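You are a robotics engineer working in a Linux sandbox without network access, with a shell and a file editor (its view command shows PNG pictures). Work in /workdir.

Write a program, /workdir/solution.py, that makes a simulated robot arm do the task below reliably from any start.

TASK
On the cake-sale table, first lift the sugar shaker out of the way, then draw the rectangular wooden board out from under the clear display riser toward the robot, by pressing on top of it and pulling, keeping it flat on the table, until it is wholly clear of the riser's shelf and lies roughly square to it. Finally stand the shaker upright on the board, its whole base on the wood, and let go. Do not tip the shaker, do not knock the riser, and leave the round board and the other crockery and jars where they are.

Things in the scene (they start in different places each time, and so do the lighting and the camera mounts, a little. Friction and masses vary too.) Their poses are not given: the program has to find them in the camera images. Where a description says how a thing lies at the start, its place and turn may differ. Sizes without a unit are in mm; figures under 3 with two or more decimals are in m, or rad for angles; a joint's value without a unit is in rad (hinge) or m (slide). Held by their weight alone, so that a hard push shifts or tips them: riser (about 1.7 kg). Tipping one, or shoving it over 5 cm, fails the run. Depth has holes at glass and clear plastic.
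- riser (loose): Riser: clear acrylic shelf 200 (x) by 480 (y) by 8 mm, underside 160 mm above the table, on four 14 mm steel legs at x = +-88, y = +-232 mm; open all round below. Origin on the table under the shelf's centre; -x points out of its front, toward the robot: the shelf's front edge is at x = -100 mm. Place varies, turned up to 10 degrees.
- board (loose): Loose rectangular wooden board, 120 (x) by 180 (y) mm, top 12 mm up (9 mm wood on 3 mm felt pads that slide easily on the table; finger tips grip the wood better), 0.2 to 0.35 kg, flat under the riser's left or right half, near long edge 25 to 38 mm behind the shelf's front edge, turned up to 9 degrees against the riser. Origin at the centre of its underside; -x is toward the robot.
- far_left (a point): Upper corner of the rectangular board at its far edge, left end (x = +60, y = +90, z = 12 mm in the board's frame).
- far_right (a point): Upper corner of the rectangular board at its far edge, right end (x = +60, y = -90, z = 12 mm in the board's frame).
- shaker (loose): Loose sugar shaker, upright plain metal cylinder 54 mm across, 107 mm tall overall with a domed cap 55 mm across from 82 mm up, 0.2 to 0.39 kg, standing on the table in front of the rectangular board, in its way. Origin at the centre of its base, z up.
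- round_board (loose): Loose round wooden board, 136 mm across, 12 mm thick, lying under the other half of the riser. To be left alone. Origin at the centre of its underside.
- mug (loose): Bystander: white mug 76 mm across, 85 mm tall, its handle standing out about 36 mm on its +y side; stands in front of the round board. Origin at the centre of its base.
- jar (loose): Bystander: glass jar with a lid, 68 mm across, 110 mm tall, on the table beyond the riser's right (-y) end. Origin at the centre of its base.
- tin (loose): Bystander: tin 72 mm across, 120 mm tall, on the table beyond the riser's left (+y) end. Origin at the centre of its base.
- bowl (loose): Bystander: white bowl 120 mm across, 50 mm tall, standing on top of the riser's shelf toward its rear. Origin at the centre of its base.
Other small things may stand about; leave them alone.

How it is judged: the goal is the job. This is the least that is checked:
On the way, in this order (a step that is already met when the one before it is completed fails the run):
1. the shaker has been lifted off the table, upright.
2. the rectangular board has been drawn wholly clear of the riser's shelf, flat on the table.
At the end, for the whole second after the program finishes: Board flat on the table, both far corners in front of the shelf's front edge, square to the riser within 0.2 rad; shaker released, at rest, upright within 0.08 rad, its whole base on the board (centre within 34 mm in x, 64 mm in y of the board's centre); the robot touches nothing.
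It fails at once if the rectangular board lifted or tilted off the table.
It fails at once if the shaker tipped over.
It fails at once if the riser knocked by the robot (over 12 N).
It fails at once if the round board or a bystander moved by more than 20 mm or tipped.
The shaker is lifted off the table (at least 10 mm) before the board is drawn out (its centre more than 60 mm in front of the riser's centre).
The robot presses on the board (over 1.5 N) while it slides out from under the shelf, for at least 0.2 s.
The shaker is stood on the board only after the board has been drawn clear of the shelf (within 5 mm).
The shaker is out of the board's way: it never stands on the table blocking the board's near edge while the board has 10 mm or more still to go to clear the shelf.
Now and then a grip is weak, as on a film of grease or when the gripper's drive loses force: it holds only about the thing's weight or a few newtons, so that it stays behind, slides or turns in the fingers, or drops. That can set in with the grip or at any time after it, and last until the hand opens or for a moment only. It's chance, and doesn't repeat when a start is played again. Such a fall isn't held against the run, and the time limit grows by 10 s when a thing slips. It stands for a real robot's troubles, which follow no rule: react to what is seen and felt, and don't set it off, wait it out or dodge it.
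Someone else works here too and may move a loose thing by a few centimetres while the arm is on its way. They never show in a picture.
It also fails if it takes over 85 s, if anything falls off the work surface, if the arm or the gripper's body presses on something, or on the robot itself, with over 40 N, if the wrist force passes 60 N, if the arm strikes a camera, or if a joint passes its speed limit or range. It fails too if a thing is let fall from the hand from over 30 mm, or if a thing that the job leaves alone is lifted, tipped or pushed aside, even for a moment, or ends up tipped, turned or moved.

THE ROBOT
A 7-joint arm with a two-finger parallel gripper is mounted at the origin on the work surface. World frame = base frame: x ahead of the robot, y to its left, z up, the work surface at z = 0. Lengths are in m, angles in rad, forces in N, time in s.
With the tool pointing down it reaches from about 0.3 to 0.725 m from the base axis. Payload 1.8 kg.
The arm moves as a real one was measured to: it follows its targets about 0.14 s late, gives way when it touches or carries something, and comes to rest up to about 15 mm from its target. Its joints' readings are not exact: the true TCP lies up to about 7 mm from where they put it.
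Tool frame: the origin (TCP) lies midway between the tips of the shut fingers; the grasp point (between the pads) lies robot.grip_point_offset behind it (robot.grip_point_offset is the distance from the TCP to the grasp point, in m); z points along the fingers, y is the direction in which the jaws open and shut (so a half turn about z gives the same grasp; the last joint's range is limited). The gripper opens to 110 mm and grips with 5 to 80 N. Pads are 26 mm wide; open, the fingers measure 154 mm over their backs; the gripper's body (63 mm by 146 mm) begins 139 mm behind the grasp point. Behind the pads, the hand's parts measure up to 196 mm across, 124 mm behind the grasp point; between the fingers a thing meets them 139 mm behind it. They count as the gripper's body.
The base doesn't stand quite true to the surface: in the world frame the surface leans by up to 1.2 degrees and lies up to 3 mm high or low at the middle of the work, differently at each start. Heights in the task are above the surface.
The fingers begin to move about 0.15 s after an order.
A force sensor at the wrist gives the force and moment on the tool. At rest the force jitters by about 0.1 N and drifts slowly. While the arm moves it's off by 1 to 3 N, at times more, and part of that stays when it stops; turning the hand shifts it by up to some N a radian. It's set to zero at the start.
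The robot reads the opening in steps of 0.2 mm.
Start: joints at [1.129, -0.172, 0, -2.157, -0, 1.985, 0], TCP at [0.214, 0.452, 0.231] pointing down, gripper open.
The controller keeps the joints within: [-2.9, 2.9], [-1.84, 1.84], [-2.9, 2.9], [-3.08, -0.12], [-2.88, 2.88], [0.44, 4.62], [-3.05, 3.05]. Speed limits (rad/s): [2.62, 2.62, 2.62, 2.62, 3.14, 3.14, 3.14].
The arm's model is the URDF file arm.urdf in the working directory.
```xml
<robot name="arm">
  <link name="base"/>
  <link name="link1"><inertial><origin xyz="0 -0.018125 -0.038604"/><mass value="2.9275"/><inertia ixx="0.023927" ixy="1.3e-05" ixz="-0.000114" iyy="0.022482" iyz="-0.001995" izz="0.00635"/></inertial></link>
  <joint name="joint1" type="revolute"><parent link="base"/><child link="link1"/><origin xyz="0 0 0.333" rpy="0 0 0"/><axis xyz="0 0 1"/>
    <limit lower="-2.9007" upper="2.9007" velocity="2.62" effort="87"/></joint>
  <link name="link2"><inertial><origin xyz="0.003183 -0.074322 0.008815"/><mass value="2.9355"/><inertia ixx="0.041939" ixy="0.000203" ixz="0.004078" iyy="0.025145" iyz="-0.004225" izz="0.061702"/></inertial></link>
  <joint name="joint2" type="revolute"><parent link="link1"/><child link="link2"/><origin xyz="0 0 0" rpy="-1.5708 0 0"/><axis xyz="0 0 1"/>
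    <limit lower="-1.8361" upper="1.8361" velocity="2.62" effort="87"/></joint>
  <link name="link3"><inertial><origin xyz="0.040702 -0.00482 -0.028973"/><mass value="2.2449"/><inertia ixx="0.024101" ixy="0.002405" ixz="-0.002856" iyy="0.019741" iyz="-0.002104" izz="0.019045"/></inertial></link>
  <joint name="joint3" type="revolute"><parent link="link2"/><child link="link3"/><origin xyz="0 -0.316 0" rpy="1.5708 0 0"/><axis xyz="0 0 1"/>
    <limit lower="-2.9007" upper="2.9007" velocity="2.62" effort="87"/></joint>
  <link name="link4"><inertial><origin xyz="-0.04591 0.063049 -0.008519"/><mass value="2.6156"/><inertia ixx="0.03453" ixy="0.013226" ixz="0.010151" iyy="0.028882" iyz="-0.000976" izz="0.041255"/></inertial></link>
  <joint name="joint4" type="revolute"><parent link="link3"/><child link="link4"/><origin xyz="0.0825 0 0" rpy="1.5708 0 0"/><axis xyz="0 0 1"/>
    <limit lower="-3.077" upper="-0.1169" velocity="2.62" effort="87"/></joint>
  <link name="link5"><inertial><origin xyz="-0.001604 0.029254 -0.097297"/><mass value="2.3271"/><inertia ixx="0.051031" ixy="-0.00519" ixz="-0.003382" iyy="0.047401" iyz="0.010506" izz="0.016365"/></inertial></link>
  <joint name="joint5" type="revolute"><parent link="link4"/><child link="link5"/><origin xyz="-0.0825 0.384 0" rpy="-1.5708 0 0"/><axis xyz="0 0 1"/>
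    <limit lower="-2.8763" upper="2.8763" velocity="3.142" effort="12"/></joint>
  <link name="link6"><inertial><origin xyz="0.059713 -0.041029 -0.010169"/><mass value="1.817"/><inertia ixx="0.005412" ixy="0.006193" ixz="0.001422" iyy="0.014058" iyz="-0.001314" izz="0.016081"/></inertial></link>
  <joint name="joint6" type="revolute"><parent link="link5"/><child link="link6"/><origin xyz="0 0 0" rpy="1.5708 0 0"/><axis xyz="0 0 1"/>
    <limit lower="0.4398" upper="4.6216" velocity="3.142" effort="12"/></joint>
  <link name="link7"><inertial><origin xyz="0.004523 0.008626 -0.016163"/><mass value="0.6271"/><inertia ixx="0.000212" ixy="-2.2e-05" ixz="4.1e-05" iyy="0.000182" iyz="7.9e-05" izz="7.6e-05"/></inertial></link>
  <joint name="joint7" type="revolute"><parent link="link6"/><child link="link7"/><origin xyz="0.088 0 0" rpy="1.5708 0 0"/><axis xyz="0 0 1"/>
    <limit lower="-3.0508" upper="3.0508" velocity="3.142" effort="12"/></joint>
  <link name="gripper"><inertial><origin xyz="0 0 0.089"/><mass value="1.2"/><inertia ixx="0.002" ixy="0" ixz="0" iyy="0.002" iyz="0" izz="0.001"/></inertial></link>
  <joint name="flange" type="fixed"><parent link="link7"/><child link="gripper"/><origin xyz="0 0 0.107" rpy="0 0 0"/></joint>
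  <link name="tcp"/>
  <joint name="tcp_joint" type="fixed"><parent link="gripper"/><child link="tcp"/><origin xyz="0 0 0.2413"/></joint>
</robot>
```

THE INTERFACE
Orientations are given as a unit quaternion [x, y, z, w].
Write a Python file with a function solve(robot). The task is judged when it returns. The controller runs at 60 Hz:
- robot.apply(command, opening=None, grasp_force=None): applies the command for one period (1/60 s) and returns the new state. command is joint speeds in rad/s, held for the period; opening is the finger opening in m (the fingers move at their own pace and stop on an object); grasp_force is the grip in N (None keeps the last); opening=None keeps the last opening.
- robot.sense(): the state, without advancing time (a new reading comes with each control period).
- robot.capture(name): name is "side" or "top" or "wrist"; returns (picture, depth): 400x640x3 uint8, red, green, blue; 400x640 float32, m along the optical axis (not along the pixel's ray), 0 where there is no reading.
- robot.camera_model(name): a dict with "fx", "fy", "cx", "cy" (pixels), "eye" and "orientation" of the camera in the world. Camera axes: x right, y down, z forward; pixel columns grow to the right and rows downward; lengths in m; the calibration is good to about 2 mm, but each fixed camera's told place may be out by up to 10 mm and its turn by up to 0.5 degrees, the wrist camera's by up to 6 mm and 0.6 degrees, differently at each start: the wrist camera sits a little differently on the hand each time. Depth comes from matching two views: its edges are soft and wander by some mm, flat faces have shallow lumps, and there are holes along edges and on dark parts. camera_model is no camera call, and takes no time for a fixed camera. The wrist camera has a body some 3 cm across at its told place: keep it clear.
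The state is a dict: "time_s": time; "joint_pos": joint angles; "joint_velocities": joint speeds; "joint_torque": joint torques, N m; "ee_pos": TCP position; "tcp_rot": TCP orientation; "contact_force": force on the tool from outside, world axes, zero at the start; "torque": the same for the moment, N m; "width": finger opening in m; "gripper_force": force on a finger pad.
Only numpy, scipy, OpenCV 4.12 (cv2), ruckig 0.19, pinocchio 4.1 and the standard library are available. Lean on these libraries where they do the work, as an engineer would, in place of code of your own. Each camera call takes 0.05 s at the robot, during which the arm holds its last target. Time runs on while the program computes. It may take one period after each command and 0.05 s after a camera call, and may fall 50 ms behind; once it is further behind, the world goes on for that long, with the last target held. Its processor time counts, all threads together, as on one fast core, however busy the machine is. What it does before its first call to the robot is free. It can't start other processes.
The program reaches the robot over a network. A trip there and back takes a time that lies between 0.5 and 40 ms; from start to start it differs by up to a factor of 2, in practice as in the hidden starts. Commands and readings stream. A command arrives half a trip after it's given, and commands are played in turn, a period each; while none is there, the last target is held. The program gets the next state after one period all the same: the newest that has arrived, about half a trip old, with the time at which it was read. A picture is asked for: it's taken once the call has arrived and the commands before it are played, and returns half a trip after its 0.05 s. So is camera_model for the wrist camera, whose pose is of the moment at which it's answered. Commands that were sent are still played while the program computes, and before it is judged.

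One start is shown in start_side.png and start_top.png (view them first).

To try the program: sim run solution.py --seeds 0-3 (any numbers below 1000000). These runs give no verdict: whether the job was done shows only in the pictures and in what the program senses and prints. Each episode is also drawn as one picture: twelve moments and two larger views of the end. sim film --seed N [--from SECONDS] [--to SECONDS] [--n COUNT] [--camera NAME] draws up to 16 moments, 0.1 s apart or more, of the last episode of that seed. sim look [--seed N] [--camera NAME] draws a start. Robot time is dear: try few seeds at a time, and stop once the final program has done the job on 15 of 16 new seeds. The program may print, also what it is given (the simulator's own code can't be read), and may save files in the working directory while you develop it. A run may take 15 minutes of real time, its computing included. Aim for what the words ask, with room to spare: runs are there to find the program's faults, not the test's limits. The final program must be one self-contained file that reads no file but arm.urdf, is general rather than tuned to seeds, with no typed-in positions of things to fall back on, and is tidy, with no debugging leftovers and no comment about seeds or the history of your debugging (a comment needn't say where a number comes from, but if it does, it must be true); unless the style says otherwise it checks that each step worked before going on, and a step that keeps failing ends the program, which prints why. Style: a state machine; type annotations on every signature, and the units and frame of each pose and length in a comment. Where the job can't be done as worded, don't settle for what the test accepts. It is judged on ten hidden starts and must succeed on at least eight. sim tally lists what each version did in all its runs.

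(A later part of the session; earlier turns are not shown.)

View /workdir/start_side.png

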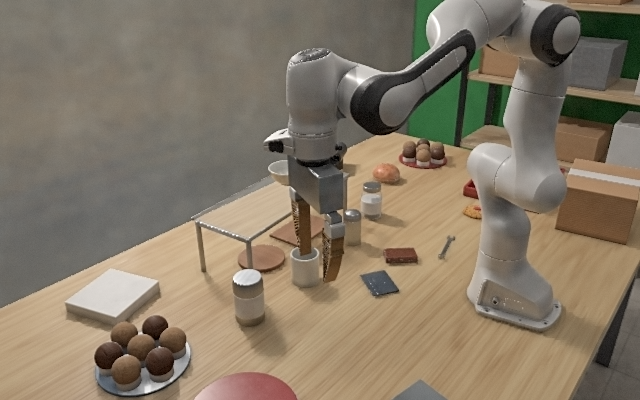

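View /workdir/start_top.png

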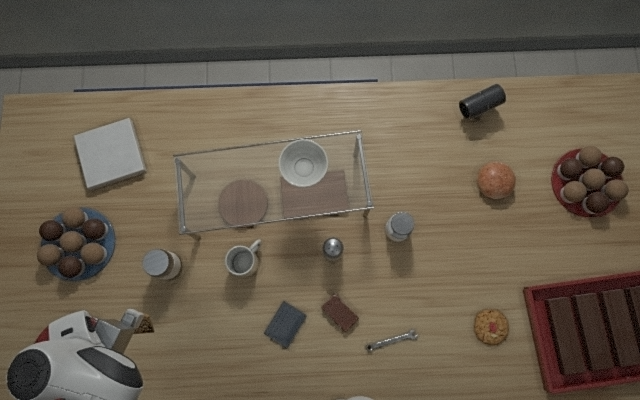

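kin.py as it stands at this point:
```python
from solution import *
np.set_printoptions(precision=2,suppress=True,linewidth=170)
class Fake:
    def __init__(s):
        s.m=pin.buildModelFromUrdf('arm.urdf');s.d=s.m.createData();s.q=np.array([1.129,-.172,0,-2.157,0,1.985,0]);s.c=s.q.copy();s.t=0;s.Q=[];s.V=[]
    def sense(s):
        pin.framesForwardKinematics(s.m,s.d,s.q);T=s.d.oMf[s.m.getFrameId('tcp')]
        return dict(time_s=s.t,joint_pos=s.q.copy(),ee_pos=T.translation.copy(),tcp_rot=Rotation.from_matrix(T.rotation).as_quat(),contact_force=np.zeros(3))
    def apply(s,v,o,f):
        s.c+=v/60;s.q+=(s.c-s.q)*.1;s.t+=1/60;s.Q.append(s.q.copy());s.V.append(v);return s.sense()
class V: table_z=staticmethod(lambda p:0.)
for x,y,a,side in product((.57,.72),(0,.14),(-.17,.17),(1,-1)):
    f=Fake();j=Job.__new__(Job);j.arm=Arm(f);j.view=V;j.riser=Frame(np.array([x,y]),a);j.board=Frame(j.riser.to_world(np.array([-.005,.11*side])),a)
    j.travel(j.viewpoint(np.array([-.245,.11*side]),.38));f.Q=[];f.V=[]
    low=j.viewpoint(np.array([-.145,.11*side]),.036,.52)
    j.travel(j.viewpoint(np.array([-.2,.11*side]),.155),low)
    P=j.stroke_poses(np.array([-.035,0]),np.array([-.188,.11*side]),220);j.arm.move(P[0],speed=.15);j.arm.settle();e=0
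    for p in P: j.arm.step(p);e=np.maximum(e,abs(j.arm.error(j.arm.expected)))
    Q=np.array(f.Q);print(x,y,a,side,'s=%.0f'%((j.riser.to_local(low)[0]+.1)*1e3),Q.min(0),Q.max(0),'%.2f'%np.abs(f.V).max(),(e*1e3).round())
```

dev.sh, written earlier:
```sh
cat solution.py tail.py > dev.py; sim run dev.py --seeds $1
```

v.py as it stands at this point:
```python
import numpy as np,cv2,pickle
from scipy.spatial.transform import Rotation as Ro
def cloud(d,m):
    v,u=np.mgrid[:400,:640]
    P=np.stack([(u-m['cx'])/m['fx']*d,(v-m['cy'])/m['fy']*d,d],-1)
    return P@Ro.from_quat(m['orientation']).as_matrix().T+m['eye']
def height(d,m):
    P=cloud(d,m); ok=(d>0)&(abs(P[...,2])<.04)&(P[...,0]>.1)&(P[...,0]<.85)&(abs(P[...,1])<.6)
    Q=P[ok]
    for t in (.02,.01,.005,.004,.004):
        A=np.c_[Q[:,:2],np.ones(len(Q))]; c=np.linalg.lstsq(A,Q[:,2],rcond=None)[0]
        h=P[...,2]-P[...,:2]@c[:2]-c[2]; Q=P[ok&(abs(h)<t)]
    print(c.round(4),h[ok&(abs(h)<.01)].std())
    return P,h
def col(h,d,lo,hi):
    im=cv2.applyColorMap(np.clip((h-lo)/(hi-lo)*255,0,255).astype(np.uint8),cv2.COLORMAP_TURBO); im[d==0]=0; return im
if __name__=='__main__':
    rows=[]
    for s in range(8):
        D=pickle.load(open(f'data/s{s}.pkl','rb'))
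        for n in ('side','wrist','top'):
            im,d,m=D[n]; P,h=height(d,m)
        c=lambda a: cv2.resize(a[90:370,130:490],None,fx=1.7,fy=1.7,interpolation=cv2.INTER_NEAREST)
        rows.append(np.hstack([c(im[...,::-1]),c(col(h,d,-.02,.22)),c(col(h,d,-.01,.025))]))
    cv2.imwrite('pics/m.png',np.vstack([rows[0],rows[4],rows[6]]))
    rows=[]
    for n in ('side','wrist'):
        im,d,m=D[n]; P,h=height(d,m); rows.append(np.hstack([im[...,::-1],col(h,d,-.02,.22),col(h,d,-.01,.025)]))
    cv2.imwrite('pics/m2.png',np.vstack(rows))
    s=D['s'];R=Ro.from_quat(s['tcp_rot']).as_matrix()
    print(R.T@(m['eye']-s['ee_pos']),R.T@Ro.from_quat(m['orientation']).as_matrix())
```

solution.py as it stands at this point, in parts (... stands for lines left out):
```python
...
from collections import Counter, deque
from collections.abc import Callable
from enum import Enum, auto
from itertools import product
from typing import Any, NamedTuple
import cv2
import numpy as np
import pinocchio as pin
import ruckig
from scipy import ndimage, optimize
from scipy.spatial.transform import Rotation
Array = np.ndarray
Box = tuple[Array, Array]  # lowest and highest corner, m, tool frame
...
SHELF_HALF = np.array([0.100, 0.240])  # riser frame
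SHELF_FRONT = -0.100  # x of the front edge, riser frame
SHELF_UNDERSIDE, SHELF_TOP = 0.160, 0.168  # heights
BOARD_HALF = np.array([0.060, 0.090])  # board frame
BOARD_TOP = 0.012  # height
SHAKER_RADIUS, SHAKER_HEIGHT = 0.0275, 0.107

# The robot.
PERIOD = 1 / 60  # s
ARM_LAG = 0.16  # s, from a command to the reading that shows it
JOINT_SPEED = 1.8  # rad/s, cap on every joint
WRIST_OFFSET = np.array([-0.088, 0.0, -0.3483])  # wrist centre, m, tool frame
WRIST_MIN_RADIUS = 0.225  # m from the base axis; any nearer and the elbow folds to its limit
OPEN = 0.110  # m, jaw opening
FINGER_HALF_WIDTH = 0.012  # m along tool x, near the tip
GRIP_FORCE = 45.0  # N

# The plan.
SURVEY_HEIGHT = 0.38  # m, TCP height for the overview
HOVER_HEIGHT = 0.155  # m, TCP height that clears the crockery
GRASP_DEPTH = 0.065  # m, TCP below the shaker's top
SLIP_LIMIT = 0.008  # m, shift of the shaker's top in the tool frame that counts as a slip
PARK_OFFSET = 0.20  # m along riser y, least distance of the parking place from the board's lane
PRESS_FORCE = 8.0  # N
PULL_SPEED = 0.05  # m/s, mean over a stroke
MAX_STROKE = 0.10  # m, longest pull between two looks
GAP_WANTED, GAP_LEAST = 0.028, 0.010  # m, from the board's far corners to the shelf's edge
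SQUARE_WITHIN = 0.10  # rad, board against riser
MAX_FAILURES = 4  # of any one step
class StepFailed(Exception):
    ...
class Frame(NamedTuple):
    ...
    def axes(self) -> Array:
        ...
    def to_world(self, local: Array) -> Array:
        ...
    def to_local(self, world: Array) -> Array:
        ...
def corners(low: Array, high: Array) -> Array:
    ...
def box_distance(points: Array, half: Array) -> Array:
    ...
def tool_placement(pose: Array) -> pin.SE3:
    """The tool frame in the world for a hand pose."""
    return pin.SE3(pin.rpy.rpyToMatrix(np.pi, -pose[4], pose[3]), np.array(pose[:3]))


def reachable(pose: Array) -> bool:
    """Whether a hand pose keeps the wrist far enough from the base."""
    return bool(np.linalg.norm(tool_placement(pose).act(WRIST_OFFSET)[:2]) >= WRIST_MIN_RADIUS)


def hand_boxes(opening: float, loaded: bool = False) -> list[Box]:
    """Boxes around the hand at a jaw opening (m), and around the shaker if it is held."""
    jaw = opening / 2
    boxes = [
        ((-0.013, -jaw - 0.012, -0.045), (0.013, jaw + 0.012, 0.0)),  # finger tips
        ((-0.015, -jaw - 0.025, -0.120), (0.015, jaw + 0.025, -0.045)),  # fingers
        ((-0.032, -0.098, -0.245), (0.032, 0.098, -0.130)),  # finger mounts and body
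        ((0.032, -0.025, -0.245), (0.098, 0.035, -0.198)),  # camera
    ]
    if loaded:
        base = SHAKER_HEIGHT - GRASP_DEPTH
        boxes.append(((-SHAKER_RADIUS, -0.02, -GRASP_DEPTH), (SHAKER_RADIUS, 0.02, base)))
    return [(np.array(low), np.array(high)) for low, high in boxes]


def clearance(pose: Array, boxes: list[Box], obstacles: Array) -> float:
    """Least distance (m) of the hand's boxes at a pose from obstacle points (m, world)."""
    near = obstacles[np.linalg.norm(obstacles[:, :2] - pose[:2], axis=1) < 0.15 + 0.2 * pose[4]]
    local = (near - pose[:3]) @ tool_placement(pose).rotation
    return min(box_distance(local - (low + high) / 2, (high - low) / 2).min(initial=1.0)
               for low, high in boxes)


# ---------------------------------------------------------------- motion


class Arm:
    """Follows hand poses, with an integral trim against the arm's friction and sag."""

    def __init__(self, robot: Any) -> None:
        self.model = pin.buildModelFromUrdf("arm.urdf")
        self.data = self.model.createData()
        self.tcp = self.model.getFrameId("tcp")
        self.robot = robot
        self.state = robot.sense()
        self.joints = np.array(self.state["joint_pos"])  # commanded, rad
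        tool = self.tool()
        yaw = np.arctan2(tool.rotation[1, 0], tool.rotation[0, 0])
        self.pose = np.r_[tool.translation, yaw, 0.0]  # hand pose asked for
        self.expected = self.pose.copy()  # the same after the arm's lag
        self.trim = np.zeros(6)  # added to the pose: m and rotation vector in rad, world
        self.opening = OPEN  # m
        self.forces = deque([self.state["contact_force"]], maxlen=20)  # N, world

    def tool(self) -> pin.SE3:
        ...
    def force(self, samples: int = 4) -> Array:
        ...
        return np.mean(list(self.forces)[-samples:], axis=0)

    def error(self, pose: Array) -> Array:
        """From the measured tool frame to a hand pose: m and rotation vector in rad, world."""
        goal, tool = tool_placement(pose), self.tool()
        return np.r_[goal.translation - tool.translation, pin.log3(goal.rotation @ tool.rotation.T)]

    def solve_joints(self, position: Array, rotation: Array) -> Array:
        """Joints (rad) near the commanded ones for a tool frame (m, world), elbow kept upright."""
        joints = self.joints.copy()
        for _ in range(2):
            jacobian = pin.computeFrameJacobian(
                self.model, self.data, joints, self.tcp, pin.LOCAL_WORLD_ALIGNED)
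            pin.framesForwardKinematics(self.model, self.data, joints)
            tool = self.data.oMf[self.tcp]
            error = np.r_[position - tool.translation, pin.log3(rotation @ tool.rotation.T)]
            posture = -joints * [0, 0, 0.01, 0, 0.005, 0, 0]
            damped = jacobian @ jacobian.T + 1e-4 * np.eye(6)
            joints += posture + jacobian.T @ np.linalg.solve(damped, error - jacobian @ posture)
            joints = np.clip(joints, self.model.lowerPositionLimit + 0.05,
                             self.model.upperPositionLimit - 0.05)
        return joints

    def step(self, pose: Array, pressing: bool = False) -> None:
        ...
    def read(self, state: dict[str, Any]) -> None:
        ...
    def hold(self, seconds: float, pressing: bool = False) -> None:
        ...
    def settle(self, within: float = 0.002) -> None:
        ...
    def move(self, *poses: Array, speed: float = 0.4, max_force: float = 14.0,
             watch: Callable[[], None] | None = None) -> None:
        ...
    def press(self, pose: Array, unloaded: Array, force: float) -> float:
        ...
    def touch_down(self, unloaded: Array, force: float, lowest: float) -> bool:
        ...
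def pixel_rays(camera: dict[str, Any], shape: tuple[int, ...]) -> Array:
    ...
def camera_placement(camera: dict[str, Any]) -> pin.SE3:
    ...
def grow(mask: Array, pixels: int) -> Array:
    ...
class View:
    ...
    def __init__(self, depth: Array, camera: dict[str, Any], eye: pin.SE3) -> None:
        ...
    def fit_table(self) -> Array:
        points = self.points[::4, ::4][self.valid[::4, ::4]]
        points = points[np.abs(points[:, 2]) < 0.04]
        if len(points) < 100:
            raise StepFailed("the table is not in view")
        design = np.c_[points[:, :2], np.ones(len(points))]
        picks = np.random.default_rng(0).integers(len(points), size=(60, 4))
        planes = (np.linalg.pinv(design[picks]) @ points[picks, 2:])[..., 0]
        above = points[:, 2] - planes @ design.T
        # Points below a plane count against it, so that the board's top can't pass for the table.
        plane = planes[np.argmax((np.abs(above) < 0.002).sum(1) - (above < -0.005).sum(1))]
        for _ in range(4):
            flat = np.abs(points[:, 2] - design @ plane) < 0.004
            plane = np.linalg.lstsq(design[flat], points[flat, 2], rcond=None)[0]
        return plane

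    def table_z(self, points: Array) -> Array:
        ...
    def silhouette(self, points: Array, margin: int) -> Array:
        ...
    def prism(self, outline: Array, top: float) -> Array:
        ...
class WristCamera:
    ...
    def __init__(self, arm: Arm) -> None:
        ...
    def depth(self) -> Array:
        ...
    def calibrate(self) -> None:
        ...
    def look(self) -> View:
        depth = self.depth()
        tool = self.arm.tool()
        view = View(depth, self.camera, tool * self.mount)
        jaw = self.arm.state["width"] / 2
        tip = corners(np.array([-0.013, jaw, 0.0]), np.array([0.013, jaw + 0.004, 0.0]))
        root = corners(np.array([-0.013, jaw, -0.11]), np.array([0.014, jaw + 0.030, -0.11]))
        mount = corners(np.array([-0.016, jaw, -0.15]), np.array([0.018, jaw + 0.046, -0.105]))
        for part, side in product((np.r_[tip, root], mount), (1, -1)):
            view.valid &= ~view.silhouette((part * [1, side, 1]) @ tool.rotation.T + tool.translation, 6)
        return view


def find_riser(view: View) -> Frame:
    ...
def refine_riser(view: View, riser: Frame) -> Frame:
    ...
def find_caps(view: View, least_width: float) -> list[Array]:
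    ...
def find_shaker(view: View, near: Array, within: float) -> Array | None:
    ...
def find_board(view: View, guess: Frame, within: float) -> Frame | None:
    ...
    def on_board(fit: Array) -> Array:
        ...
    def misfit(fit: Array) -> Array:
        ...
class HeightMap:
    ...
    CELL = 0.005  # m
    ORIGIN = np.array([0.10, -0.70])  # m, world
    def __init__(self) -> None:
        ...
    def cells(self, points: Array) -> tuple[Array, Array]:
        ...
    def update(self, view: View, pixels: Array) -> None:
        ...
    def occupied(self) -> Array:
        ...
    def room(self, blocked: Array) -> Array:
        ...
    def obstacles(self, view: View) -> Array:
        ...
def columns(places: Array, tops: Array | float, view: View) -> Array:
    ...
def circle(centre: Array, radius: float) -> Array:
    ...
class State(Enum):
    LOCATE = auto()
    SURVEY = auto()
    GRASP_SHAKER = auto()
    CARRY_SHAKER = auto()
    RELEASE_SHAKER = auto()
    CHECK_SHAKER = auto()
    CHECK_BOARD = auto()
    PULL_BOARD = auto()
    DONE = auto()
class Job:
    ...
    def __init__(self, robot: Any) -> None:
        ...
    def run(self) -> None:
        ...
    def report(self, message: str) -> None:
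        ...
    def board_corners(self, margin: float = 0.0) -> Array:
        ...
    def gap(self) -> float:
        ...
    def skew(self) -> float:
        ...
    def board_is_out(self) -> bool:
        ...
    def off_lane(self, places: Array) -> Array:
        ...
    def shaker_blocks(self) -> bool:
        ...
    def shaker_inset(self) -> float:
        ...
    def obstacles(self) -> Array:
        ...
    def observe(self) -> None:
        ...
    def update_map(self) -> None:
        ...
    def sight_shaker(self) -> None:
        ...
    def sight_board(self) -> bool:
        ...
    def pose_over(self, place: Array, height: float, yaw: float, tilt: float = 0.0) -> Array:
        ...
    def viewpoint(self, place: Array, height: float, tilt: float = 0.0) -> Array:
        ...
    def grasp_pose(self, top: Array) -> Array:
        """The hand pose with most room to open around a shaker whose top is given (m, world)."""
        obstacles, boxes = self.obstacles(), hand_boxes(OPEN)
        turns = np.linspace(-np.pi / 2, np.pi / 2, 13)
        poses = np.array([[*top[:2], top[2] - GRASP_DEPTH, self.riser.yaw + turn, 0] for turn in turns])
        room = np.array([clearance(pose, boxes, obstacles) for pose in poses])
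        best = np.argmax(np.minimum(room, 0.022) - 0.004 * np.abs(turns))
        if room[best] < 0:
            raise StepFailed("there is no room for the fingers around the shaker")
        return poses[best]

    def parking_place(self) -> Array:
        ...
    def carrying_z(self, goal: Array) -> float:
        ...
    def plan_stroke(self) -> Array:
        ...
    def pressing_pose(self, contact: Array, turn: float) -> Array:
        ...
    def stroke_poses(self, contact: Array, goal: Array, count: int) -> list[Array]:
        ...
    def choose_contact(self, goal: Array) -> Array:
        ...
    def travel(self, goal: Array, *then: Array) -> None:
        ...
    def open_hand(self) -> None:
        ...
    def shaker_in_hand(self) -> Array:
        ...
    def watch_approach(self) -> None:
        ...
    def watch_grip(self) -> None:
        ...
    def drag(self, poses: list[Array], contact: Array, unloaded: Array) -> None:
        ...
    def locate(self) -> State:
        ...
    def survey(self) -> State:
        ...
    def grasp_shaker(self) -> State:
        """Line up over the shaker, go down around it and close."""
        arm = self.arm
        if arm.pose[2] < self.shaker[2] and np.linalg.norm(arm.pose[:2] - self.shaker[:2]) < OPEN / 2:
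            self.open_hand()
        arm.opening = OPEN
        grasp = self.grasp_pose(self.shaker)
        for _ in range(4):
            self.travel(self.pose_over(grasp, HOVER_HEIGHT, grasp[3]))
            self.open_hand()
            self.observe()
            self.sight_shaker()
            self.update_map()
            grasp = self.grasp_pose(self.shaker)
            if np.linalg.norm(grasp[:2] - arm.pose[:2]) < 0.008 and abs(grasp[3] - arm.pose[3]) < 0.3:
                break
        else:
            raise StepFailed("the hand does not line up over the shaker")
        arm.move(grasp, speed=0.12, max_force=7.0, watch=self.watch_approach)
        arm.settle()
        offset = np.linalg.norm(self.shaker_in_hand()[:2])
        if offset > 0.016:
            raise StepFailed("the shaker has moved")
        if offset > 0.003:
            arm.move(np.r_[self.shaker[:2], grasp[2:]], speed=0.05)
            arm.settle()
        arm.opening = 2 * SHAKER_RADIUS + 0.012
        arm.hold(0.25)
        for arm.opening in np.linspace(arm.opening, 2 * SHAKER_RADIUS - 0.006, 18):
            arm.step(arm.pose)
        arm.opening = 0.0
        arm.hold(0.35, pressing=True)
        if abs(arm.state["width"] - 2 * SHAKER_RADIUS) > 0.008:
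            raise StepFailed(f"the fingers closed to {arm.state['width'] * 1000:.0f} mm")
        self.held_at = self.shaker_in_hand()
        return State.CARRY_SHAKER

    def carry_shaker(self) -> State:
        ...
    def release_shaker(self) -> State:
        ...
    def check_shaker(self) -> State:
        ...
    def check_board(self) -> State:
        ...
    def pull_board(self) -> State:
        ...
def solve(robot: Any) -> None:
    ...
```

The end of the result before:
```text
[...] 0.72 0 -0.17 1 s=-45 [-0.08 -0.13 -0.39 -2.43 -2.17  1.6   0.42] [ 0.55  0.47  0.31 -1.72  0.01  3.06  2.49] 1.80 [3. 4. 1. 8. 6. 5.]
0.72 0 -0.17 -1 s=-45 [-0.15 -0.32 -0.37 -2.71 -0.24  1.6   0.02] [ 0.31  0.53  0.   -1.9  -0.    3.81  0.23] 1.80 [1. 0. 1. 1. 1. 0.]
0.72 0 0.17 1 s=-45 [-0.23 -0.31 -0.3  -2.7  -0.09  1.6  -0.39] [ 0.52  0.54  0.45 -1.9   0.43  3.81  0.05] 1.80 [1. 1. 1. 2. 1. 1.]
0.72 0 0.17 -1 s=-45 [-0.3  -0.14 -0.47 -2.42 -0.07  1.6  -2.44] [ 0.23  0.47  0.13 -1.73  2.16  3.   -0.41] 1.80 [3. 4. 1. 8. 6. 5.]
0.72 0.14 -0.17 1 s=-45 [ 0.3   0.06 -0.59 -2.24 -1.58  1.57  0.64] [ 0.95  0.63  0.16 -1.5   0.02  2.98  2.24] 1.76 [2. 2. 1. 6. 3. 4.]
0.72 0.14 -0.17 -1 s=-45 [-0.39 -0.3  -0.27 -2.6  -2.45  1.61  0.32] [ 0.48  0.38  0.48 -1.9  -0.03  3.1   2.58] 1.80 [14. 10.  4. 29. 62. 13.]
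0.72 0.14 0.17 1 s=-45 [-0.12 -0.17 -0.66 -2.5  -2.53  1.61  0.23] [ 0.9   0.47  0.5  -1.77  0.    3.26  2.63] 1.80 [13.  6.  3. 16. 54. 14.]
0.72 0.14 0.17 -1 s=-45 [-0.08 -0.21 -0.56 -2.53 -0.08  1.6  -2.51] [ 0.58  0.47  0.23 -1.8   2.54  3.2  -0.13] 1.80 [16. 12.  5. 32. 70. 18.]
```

```bash
cd /workdir; cat > ed.py <<'E'
def edit(*pairs):
    s=open('solution.py').read()
    for a,b in pairs:
        if isinstance(a,tuple):
            i=s.index(a[0]);j=s.index(a[1],i);s=s[:i]+b+s[j:]
        else:
            assert s.count(a)==1,(s.count(a),a);s=s.replace(a,b)
    open('solution.py','w').write(s)
E
python3 - <<'E'
from ed import edit
edit(('''    """The tool frame in the world for a hand pose."""
    return pin.SE3(pin.rpy.rpyToMatrix(np.pi, -pose[4], pose[3]), np.array(pose[:3]))''',
'''    """The tool frame in the world for a hand pose.

    A tilted hand also rolls about its x axis until the fingers lie in the arm's upright plane,
    which keeps the wrist from flipping where it passes through straight.
    """
    yaw, tilt = pose[3:]
    bearing = np.clip(np.arctan2(pose[1], pose[0]) - yaw, -0.8, 0.8)
    roll = np.arctan(np.tan(bearing) * np.sin(tilt))
    return pin.SE3(pin.rpy.rpyToMatrix(np.pi + roll, -tilt, yaw), np.array(pose[:3]))'''),
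(("    def solve_joints","    def read("),'''    def jacobian(self, joints: Array) -> Array:
        return pin.computeFrameJacobian(self.model, self.data, joints, self.tcp,
                                        pin.LOCAL_WORLD_ALIGNED)

    def solve_joints(self, pose: Array) -> Array:
        """Joints (rad) for a hand pose near the last one, the arm kept in one upright plane."""
        goal, joints = tool_placement(pose), self.nominal.copy()
        for _ in range(2):
            pin.framesForwardKinematics(self.model, self.data, joints)
            error = difference(goal, self.data.oMf[self.tcp])
            joints[PLANAR_JOINTS] += damped_solve(self.jacobian(joints)[:, PLANAR_JOINTS], error, 0.01)
            joints = np.clip(joints, *self.limits)
        return joints

    def step(self, pose: Array, pressing: bool = False) -> None:
        """Command a hand pose for one period. While pressing, the height is not trimmed."""
        behind = np.linalg.norm((pose - self.expected) * [1, 1, 1, 0.1, 0.2])  # m
        gain = 3.0 / (1 + (behind / 0.02) ** 2)  # 1/s; fades out during fast moves
        error = self.error(self.expected) * [1, 1, not pressing, 1, 1, 1]
        self.trim += gain * PERIOD * damped_solve(self.jacobian(self.nominal), error, 0.05)
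        self.trim = np.clip(self.trim, -0.08, 0.08)
        self.nominal = self.solve_joints(pose)
        speeds = (np.clip(self.nominal + self.trim, *self.limits) - self.commanded) / PERIOD
        speeds /= max(1.0, np.abs(speeds).max() / JOINT_SPEED)
        self.commanded += speeds * PERIOD
        self.pose = pose.copy()
        self.read(self.robot.apply(speeds, self.opening, GRIP_FORCE))

'''),
('''        goal, tool = tool_placement(pose), self.tool()
        return np.r_[goal.translation - tool.translation, pin.log3(goal.rotation @ tool.rotation.T)]
''','''        return difference(tool_placement(pose), self.tool())
'''),
('''        self.joints = np.array(self.state["joint_pos"])  # commanded, rad
''','''        self.limits = self.model.lowerPositionLimit + 0.04, self.model.upperPositionLimit - 0.04
        self.nominal = np.array(self.state["joint_pos"])  # joints for the hand pose, rad
        self.trim = np.zeros(7)  # added to them, rad
        self.commanded = self.nominal.copy()  # the controller's target, rad
'''),
('''        self.trim = np.zeros(6)  # added to the pose: m and rotation vector in rad, world
''',''),
('''class Arm:
''','''def difference(goal: pin.SE3, tool: pin.SE3) -> Array:
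    """From one tool frame to another: m and rotation vector in rad, world."""
    return np.r_[goal.translation - tool.translation, pin.log3(goal.rotation @ tool.rotation.T)]


def damped_solve(jacobian: Array, error: Array, damping: float) -> Array:
    """The joint change (rad) that removes a tool frame error, by damped least squares."""
    return jacobian.T @ np.linalg.solve(jacobian @ jacobian.T + damping ** 2 * np.eye(6), error)


class Arm:
'''),
("WRIST_OFFSET =","PLANAR_JOINTS = [0, 1, 3, 5, 6]  # those that leave the arm in one upright plane\nWRIST_OFFSET ="),
("0.15 + 0.2 * pose[4]","0.15 + 0.25 * pose[4]"))
E
python3 kin.py; python3 - <<'E'
from solution import *
import pickle,time
for s in range(8):
    D=pickle.load(open(f'data/s{s}.pkl','rb'))
    class R:
        sense=lambda s:D['s']; capture=lambda s,n:D[n][:2]; camera_model=lambda s,n:D[n][2]
    j=Job(R());t=time.time();j.locate();t1=time.time();v=j.camera.look();print(j.riser,j.riser.to_local(j.shaker),j.camera.mount.translation,t1-t,time.time()-t1,(v.valid&(v.height>.2)).sum())
E
```

```text
0.57 0 -0.17 1 s=-30 [ 0.2  -0.55 -0.   -3.01 -0.    1.57  0.25] [ 0.41  0.47  0.   -2.12  0.    4.11  0.58] 1.80 [1. 0. 1. 0. 1. 1.]
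0.57 0 -0.17 -1 s=15 [-0.21 -0.74 -0.   -2.99 -0.    1.51 -0.04] [-0.2   0.41  0.   -2.25  0.    4.12 -0.02] 1.80 [1. 0. 1. 0. 1. 0.]
0.57 0 0.17 1 s=15 [ 0.2  -0.74  0.   -2.99 -0.    1.51  0.02] [ 0.22  0.41  0.   -2.25  0.    4.12  0.05] 1.80 [1. 0. 1. 0. 1. 0.]
0.57 0 0.17 -1 s=-30 [-0.4  -0.56 -0.   -3.01 -0.    1.57 -0.58] [-0.2   0.47  0.   -2.12  0.    4.11 -0.25] 1.80 [1. 0. 1. 0. 1. 1.]
0.57 0.14 -0.17 1 s=-45 [ 0.43 -0.33 -0.   -2.92 -0.    1.61  0.4 ] [ 0.7   0.56  0.   -1.93  0.    4.14  0.86] 1.80 [1. 1. 2. 1. 1. 2.]
0.57 0.14 -0.17 -1 s=21 [ 0.07 -0.73 -0.   -3.   -0.    1.52  0.17] [ 0.24  0.43  0.   -2.25  0.    4.18  0.4 ] 1.80 [1. 0. 1. 0. 1. 1.]
0.57 0.14 0.17 1 s=-33 [ 0.44 -0.57 -0.   -3.   -0.    1.57  0.18] [ 0.6   0.45  0.   -2.13  0.    4.06  0.42] 1.80 [1. 0. 1. 0. 1. 1.]
0.57 0.14 0.17 -1 s=-15 [-0.03 -0.65 -0.   -2.99 -0.    1.55 -0.2 ] [ 0.05  0.42  0.   -2.19  0.    4.07 -0.08] 1.80 [1. 0. 1. 0. 1. 0.]
0.72 0 -0.17 1 s=-45 [ 0.16 -0.12 -0.   -2.59 -0.    1.6   0.23] [ 0.3   0.59 -0.   -1.72  0.    3.79  0.46] 1.72 [1. 0. 1. 0. 1. 1.]
0.72 0 -0.17 -1 s=-45 [-0.15 -0.29 -0.   -2.71 -0.    1.61  0.01] [-0.14  0.52 -0.   -1.9   0.    3.81  0.02] 1.69 [1. 0. 1. 0. 1. 0.]
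0.72 0 0.17 1 s=-45 [ 0.15 -0.29 -0.   -2.71 -0.    1.61 -0.03] [ 0.15  0.52 -0.   -1.9   0.    3.81 -0.01] 1.69 [1. 0. 1. 0. 1. 0.]
0.72 0 0.17 -1 s=-45 [-0.29 -0.13 -0.   -2.59 -0.    1.6  -0.46] [-0.16  0.59  0.   -1.72  0.    3.79 -0.23] 1.72 [1. 0. 1. 0. 1. 1.]
0.72 0.14 -0.17 1 s=-45 [ 0.35  0.06 -0.   -2.48 -0.    1.57  0.35] [ 0.53  0.66  0.   -1.5   0.    3.79  0.69] 1.80 [1. 0. 1. 1. 1. 1.]
0.72 0.14 -0.17 -1 s=-45 [ 0.06 -0.29 -0.   -2.74 -0.    1.61  0.15] [ 0.16  0.52 -0.   -1.9   0.    3.85  0.33] 1.74 [1. 0. 1. 0. 1. 0.]
0.72 0.14 0.17 1 s=-45 [ 0.35 -0.17 -0.   -2.6  -0.    1.61  0.12] [ 0.43  0.57 -0.   -1.77  0.    3.76  0.25] 1.66 [1. 0. 1. 0. 1. 0.]
0.72 0.14 0.17 -1 s=-45 [-0.02 -0.19 -0.   -2.62 -0.    1.61 -0.19] [ 0.04  0.56  0.   -1.8   0.    3.76 -0.09] 1.66 [1. 0. 1. 0. 1. 0.]
Frame(xy=array([0.70323849, 0.05903304]), yaw=np.float64(-0.18015925247638886)) [-0.21526634 -0.09334701] [ 0.0787259   0.00575573 -0.22127236] 0.03426766395568848 0.0031592845916748047 15
Frame(xy=array([0.57801694, 0.08407527]), yaw=np.float64(0.16196921308563195)) [-0.17906148 -0.11566588] [ 0.07794651  0.01138253 -0.22125633] 0.019137859344482422 0.0031752586364746094 6
Frame(xy=array([0.67725551, 0.0650146 ]), yaw=np.float64(-0.1527991338594053)) [-0.18776388 -0.07999199] [ 0.07927415  0.00593507 -0.22125833] 0.015291690826416016 0.003004312515258789 11
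Frame(xy=array([0.62215507, 0.01325582]), yaw=np.float64(0.028294166193274607)) [-0.18044882 -0.06944761] [ 0.07532726  0.00707295 -0.22128716] 0.01701664924621582 0.0031845569610595703 9
Frame(xy=array([0.70738268, 0.04384314]), yaw=np.float64(-0.16202086176602268)) [-0.16852959 -0.05141724] [ 0.07412806  0.00730367 -0.22126929] 0.015413761138916016 0.0028569698333740234 981
Frame(xy=array([ 0.64140362, -0.00436296]), yaw=np.float64(-0.09827144317225091)) [-0.17011444  0.1484644 ] [ 0.07074079  0.00578624 -0.22127865] 0.017156362533569336 0.002891063690185547 1424
Frame(xy=array([ 0.66095752, -0.06947279]), yaw=np.float64(-0.048855157565285606)) [-0.1610496   0.13133076] [ 0.07595764  0.00525344 -0.22126595] 0.019071102142333984 0.003164052963256836 0
Frame(xy=array([ 0.61651373, -0.0045625 ]), yaw=np.float64(-0.08045529495378433)) [-0.19396732 -0.11533917] [ 0.07602329  0.00872328 -0.2212619 ] 0.0157315731048584 0.0031702518463134766 13
```

```bash
cd /workdir; sh dev.sh 0-1
```

```text
seed 0: ran (3.95 s, 0.05 s of it while the program computed)
  peaks (forces smoothed over 0.04 s; joint_speed as a share of its limit): {'wrist_N': 3.16, 'joint_speed': 0.42}
  printed:
    tag 29958
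      2.6 s  GRASP_SHAKER failed: there is no room for the fingers around the shaker
      2.6 s  GRASP_SHAKER failed: there is no room for the fingers around the shaker
      2.6 s  GRASP_SHAKER failed: there is no room for the fingers around the shaker
      2.6 s  GRASP_SHAKER failed: there is no room for the fingers around the shaker
      2.6 s  giving up: GRASP_SHAKER keeps failing
seed 1: ran (24.56 s, 0.08 s of it while the program computed)
  peaks (forces smoothed over 0.04 s; joint_speed as a share of its limit): {'wrist_N': 2.9, 'joint_speed': 0.48}
  printed:
    tag 29997
      7.6 s  GRASP_SHAKER failed: the hand does not line up over the shaker
     13.0 s  GRASP_SHAKER failed: the hand does not line up over the shaker
     18.2 s  GRASP_SHAKER failed: the hand does not line up over the shaker
     23.2 s  GRASP_SHAKER failed: the hand does not line up over the shaker
     23.2 s  giving up: GRASP_SHAKER keeps failing
seed 0 drawn, picture: /workdir/pics/film_11_0.png
seed 1 drawn, picture: /workdir/pics/film_11_1.png
2 run
```

```bash
cd /workdir; cat > show.py <<'E'
import sys,pickle
from solution import *
from v import col
def load(tag): return pickle.load(open(f'data/r{tag}.pkl','rb'))
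def view(D,t):
    n,im,d,st=min([c for c in D['caps'] if c[0]=='wrist'],key=lambda c:abs(c[3]['time_s']-t))
    class R:
        sense=lambda s:st; capture=lambda s,n:(im,d)
    c=WristCamera.__new__(WristCamera);c.arm=Arm(R());c.camera=D['cam'];c.mount=pin.SE3(D['mount'])
    return im,c.look()
if __name__=='__main__':
    rows=[]
    for a in sys.argv[1:]:
        tag,t=a.split(':');D=load(tag);im,v=view(D,float(t));up=lambda x:cv2.resize(x,(640,400),interpolation=0)
        m=D['map'][::-1,::-1][:,20:260]
        rows.append(np.hstack([im[...,::-1],up(col(np.sqrt(np.maximum(v.height+.003,0)),v.valid,0,.45)),up(col(np.sqrt(np.nan_to_num(m)+.003),~np.isnan(m),0,.45))]))
    cv2.imwrite('pics/m.png',np.vstack(rows))
E
cat > ev.py <<'E'
from show import *
np.set_printoptions(precision=1,suppress=True,linewidth=190)
D=load(sys.argv[1]);a,b=map(float,sys.argv[2:4]);L=list(D['ev'])
if len(sys.argv)>4:
    for s,p,t in D['log'][::int(sys.argv[4])]: L.append((s['time_s'],'     %s err %s F %s w %.1f g %.1f'%((p*1e3).round(),(s['ee_pos']-p[:3])*1e3,s['contact_force'],s['width']*1e3,s['gripper_force'])))
for t,m in sorted(L,key=lambda x:x[0]):
    if a<=t<=b: print('%.2f'%t,m)
E
python3 show.py 29958:2.6 29997:2.6 29997:7.6; python3 ev.py 29997 0 13
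```

View /workdir/pics/m.png

```text
0.00 LOCATE
0.10 SURVEY
2.77 GRASP_SHAKER
2.77 grasp_pose [432.9 -70.4  48.1 164.2   0. ]
4.17 grasp_pose [ 435.5  -71.8   50.1 -361.9    0. ]
5.25 grasp_pose [434.3 -72.3  47.6 423.9   0. ]
6.50 grasp_pose [433.9 -71.8  47.7 951.3   0. ]
7.59 grasp_pose [433.6 -71.7  47.7 -96.8   0. ]
7.59 GRASP_SHAKER failed: the hand does not line up over the shaker
7.59 GRASP_SHAKER
7.59 grasp_pose [433.6 -71.7  47.7 -96.8   0. ]
9.03 grasp_pose [434.3 -72.   47.6 685.    0. ]
10.28 grasp_pose [ 433.9  -71.8   47.7 -358.5    0. ]
11.71 grasp_pose [434.3 -72.2  47.6 423.4   0. ]
12.96 grasp_pose [433.9 -72.1  47.6 950.    0. ]
12.96 GRASP_SHAKER failed: the hand does not line up over the shaker
12.96 GRASP_SHAKER
12.96 grasp_pose [433.9 -72.1  47.6 950.    0. ]
```

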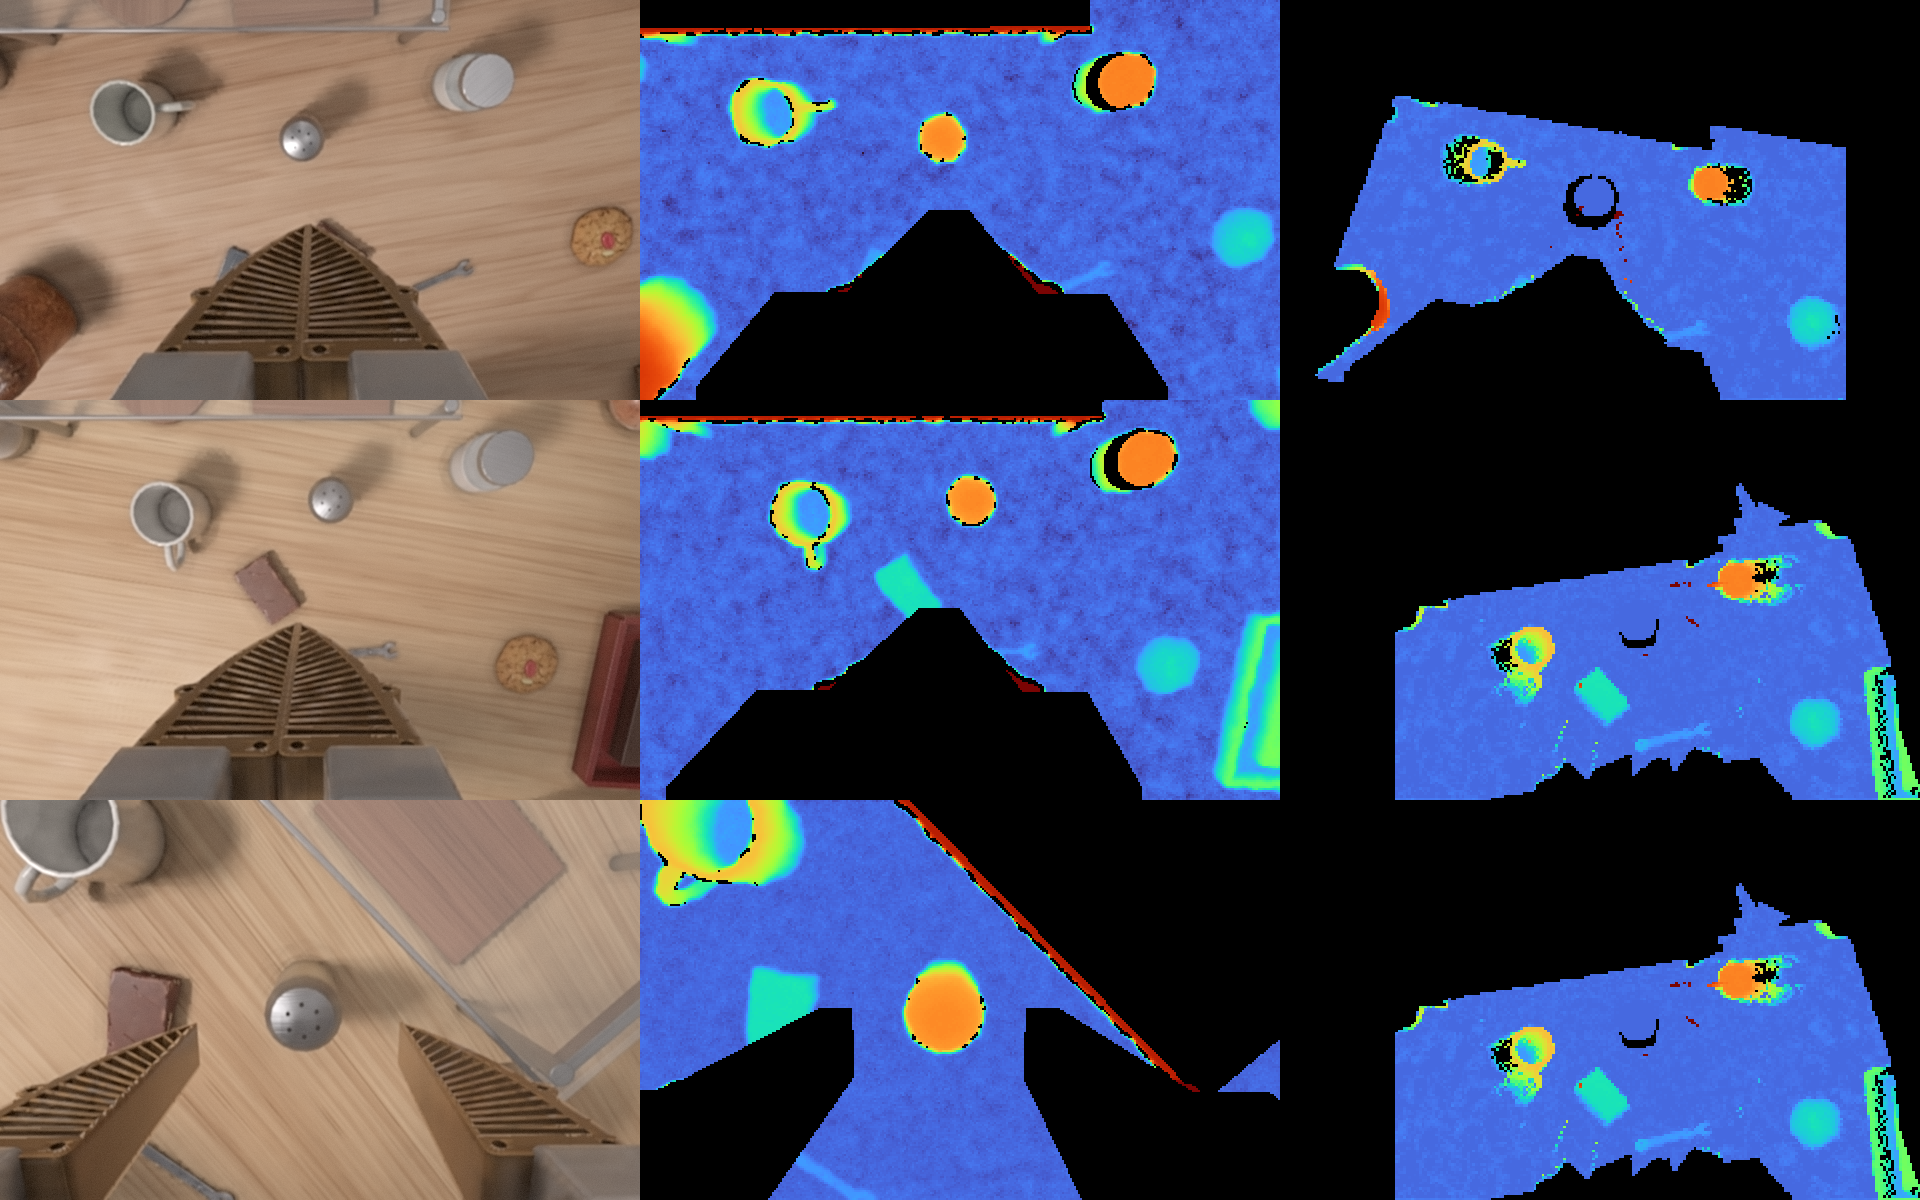

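```bash
cd /workdir; python3 - <<'E'
from ed import edit
edit((("        ((-0.013, -jaw - 0.012","        ((0.032, -0.025"),'''        ((-0.013, -jaw - 0.018, -0.040), (0.013, jaw + 0.018, 0.0)),  # finger tips
        ((-0.014, -jaw - 0.027, -0.070), (0.014, jaw + 0.027, -0.040)),  # middle of the fingers
        ((-0.015, -jaw - 0.037, -0.120), (0.015, jaw + 0.037, -0.070)),  # finger roots
        ((-0.032, -jaw - 0.044, -0.160), (0.032, jaw + 0.044, -0.120)),  # finger mounts
        ((-0.032, -0.074, -0.245), (0.032, 0.074, -0.143)),  # body
'''),
(("        tip = corners(","        return view"),'''        finger = np.array([[x, jaw + y, z] for x in (-0.013, 0.014)
                           for back, z in FINGER_PROFILE for y in (0.0, back)])  # m, tool frame
        for side in (1, -1):
            outline = (finger * [1, side, 1]) @ tool.rotation.T + tool.translation
            view.valid &= ~view.silhouette(outline, 7)
'''),
("GRIP_FORCE = ","FINGER_PROFILE = ((0.002, 0.0), (0.040, -0.085), (0.050, -0.150))  # thickness at tool z, m\nGRIP_FORCE = "),
("- 0.004 * np.abs(turns))","- 0.004 * np.abs(turns)\n                         - 0.003 * np.abs(poses[:, 3] - self.arm.pose[3]))"),
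("        for _ in range(4):\n            self.travel(","        for attempt in range(4):\n            self.travel("),
("            if np.linalg.norm(grasp[:2] - arm.pose[:2]) < 0.008 and abs(grasp[3] - arm.pose[3]) < 0.3:\n                break\n",
"            if np.linalg.norm(grasp[:2] - arm.pose[:2]) < 0.008:\n                break\n"),
("        for attempt in range(4):","        for _ in range(4):"),
("        arm.move(grasp, speed=0.12,","        if abs(grasp[3] - arm.pose[3]) > 0.1:\n            self.travel(self.pose_over(grasp, HOVER_HEIGHT, grasp[3]))\n        arm.move(grasp, speed=0.12,"))
E
python3 - <<'E'
from show import *
for tag in ('29958','29997'):
    D=load(tag)
    for c in D['caps'][2:9]:
        im,v=view(D,c[3]['time_s']);print((v.valid&(v.height>.19)).sum(),end=' ')
E
sh dev.sh 0-1
```

```text
0 0 0 0 0 0 0 0 seed 0: stopped at 28.44 s: the program stopped with an error, or used up its computing time (28.44 s)
  peaks (forces smoothed over 0.04 s; joint_speed as a share of its limit): {'wrist_N': 13.38, 'joint_speed': 0.51}
  printed:
    Traceback (most recent call last):
      File "/workdir/dev.py", line 1031, in solve
        finally: _pk.dump(dict(log=r.log,caps=r.caps,ev=r.ev,map=j.map.heights,mount=j.camera.mount.homogeneous,cam=j.camera.camera),open(f'data/r{tag}.pkl','wb'))
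                 ~~~~~~~~^^^^^^^^^^^^^^^^^^^^^^^^^^^^^^^^^^^^^^^^^^^^^^^^^^^^^^^^^^^^^^^^^^^^^^^^^^^^^^^^^^^^^^^^^^^^^^^^^^^^^^^^^^^^^^^^^^^^^^^^^^^^^^^^^^^^^^^^^^
    OSError: [Errno 27] File too large
    tag 29958
             carrying_z 71.4
             board (array([ -4., -95.]), 0.069)
             plan_stroke [-96.2 -94.9]
             choose_contact [-35. -15.]
             board None
             board None
     27.3 s  CHECK_BOARD failed: the rectangular board is not seen
             board None
     27.7 s  CHECK_BOARD failed: the rectangular board is not seen
             board None
     28.1 s  CHECK_BOARD failed: the rectangular board is not seen
             board None
     28.4 s  CHECK_BOARD failed: the rectangular board is not seen
     28.4 s  giving up: CHECK_BOARD keeps failing
seed 1: stopped at 45.53 s: the program stopped with an error, or used up its computing time (45.53 s, 0.1 s of it while the program computed)
  peaks (forces smoothed over 0.04 s; joint_speed as a share of its limit): {'wrist_N': 14.12, 'joint_speed': 0.54}
  printed:
    Traceback (most recent call last):
      File "/workdir/dev.py", line 1031, in solve
        finally: _pk.dump(dict(log=r.log,caps=r.caps,ev=r.ev,map=j.map.heights,mount=j.camera.mount.homogeneous,cam=j.camera.camera),open(f'data/r{tag}.pkl','wb'))
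                 ~~~~~~~~^^^^^^^^^^^^^^^^^^^^^^^^^^^^^^^^^^^^^^^^^^^^^^^^^^^^^^^^^^^^^^^^^^^^^^^^^^^^^^^^^^^^^^^^^^^^^^^^^^^^^^^^^^^^^^^^^^^^^^^^^^^^^^^^^^^^^^^^^^
    OSError: [Errno 27] File too large
    tag 29997
             carrying_z 74.1
             board (array([  -7., -123.]), -0.026)
             plan_stroke [ -91.6 -122.9]
             choose_contact [-35.    6.3]
             board None
             board None
     25.6 s  CHECK_BOARD failed: the rectangular board is not seen
             board (array([ -98., -119.]), 0.043)
             plan_stroke [-176.  -118.7]
             choose_contact [-32.2 -11. ]
             board None
             board (array([-184., -117.]), -0.063)
             carrying_z 77.5
             board (array([-184., -118.]), -0.058)
             board (array([-184., -117.]), -0.064)
     45.5 s  done: board 19 mm clear of the shelf, turned -0.064 rad; shaker at [4. 0.] mm on the board
seed 0 drawn, picture: /workdir/pics/film_13_0.png
seed 1 drawn, picture: /workdir/pics/film_13_1.png
2 run
```

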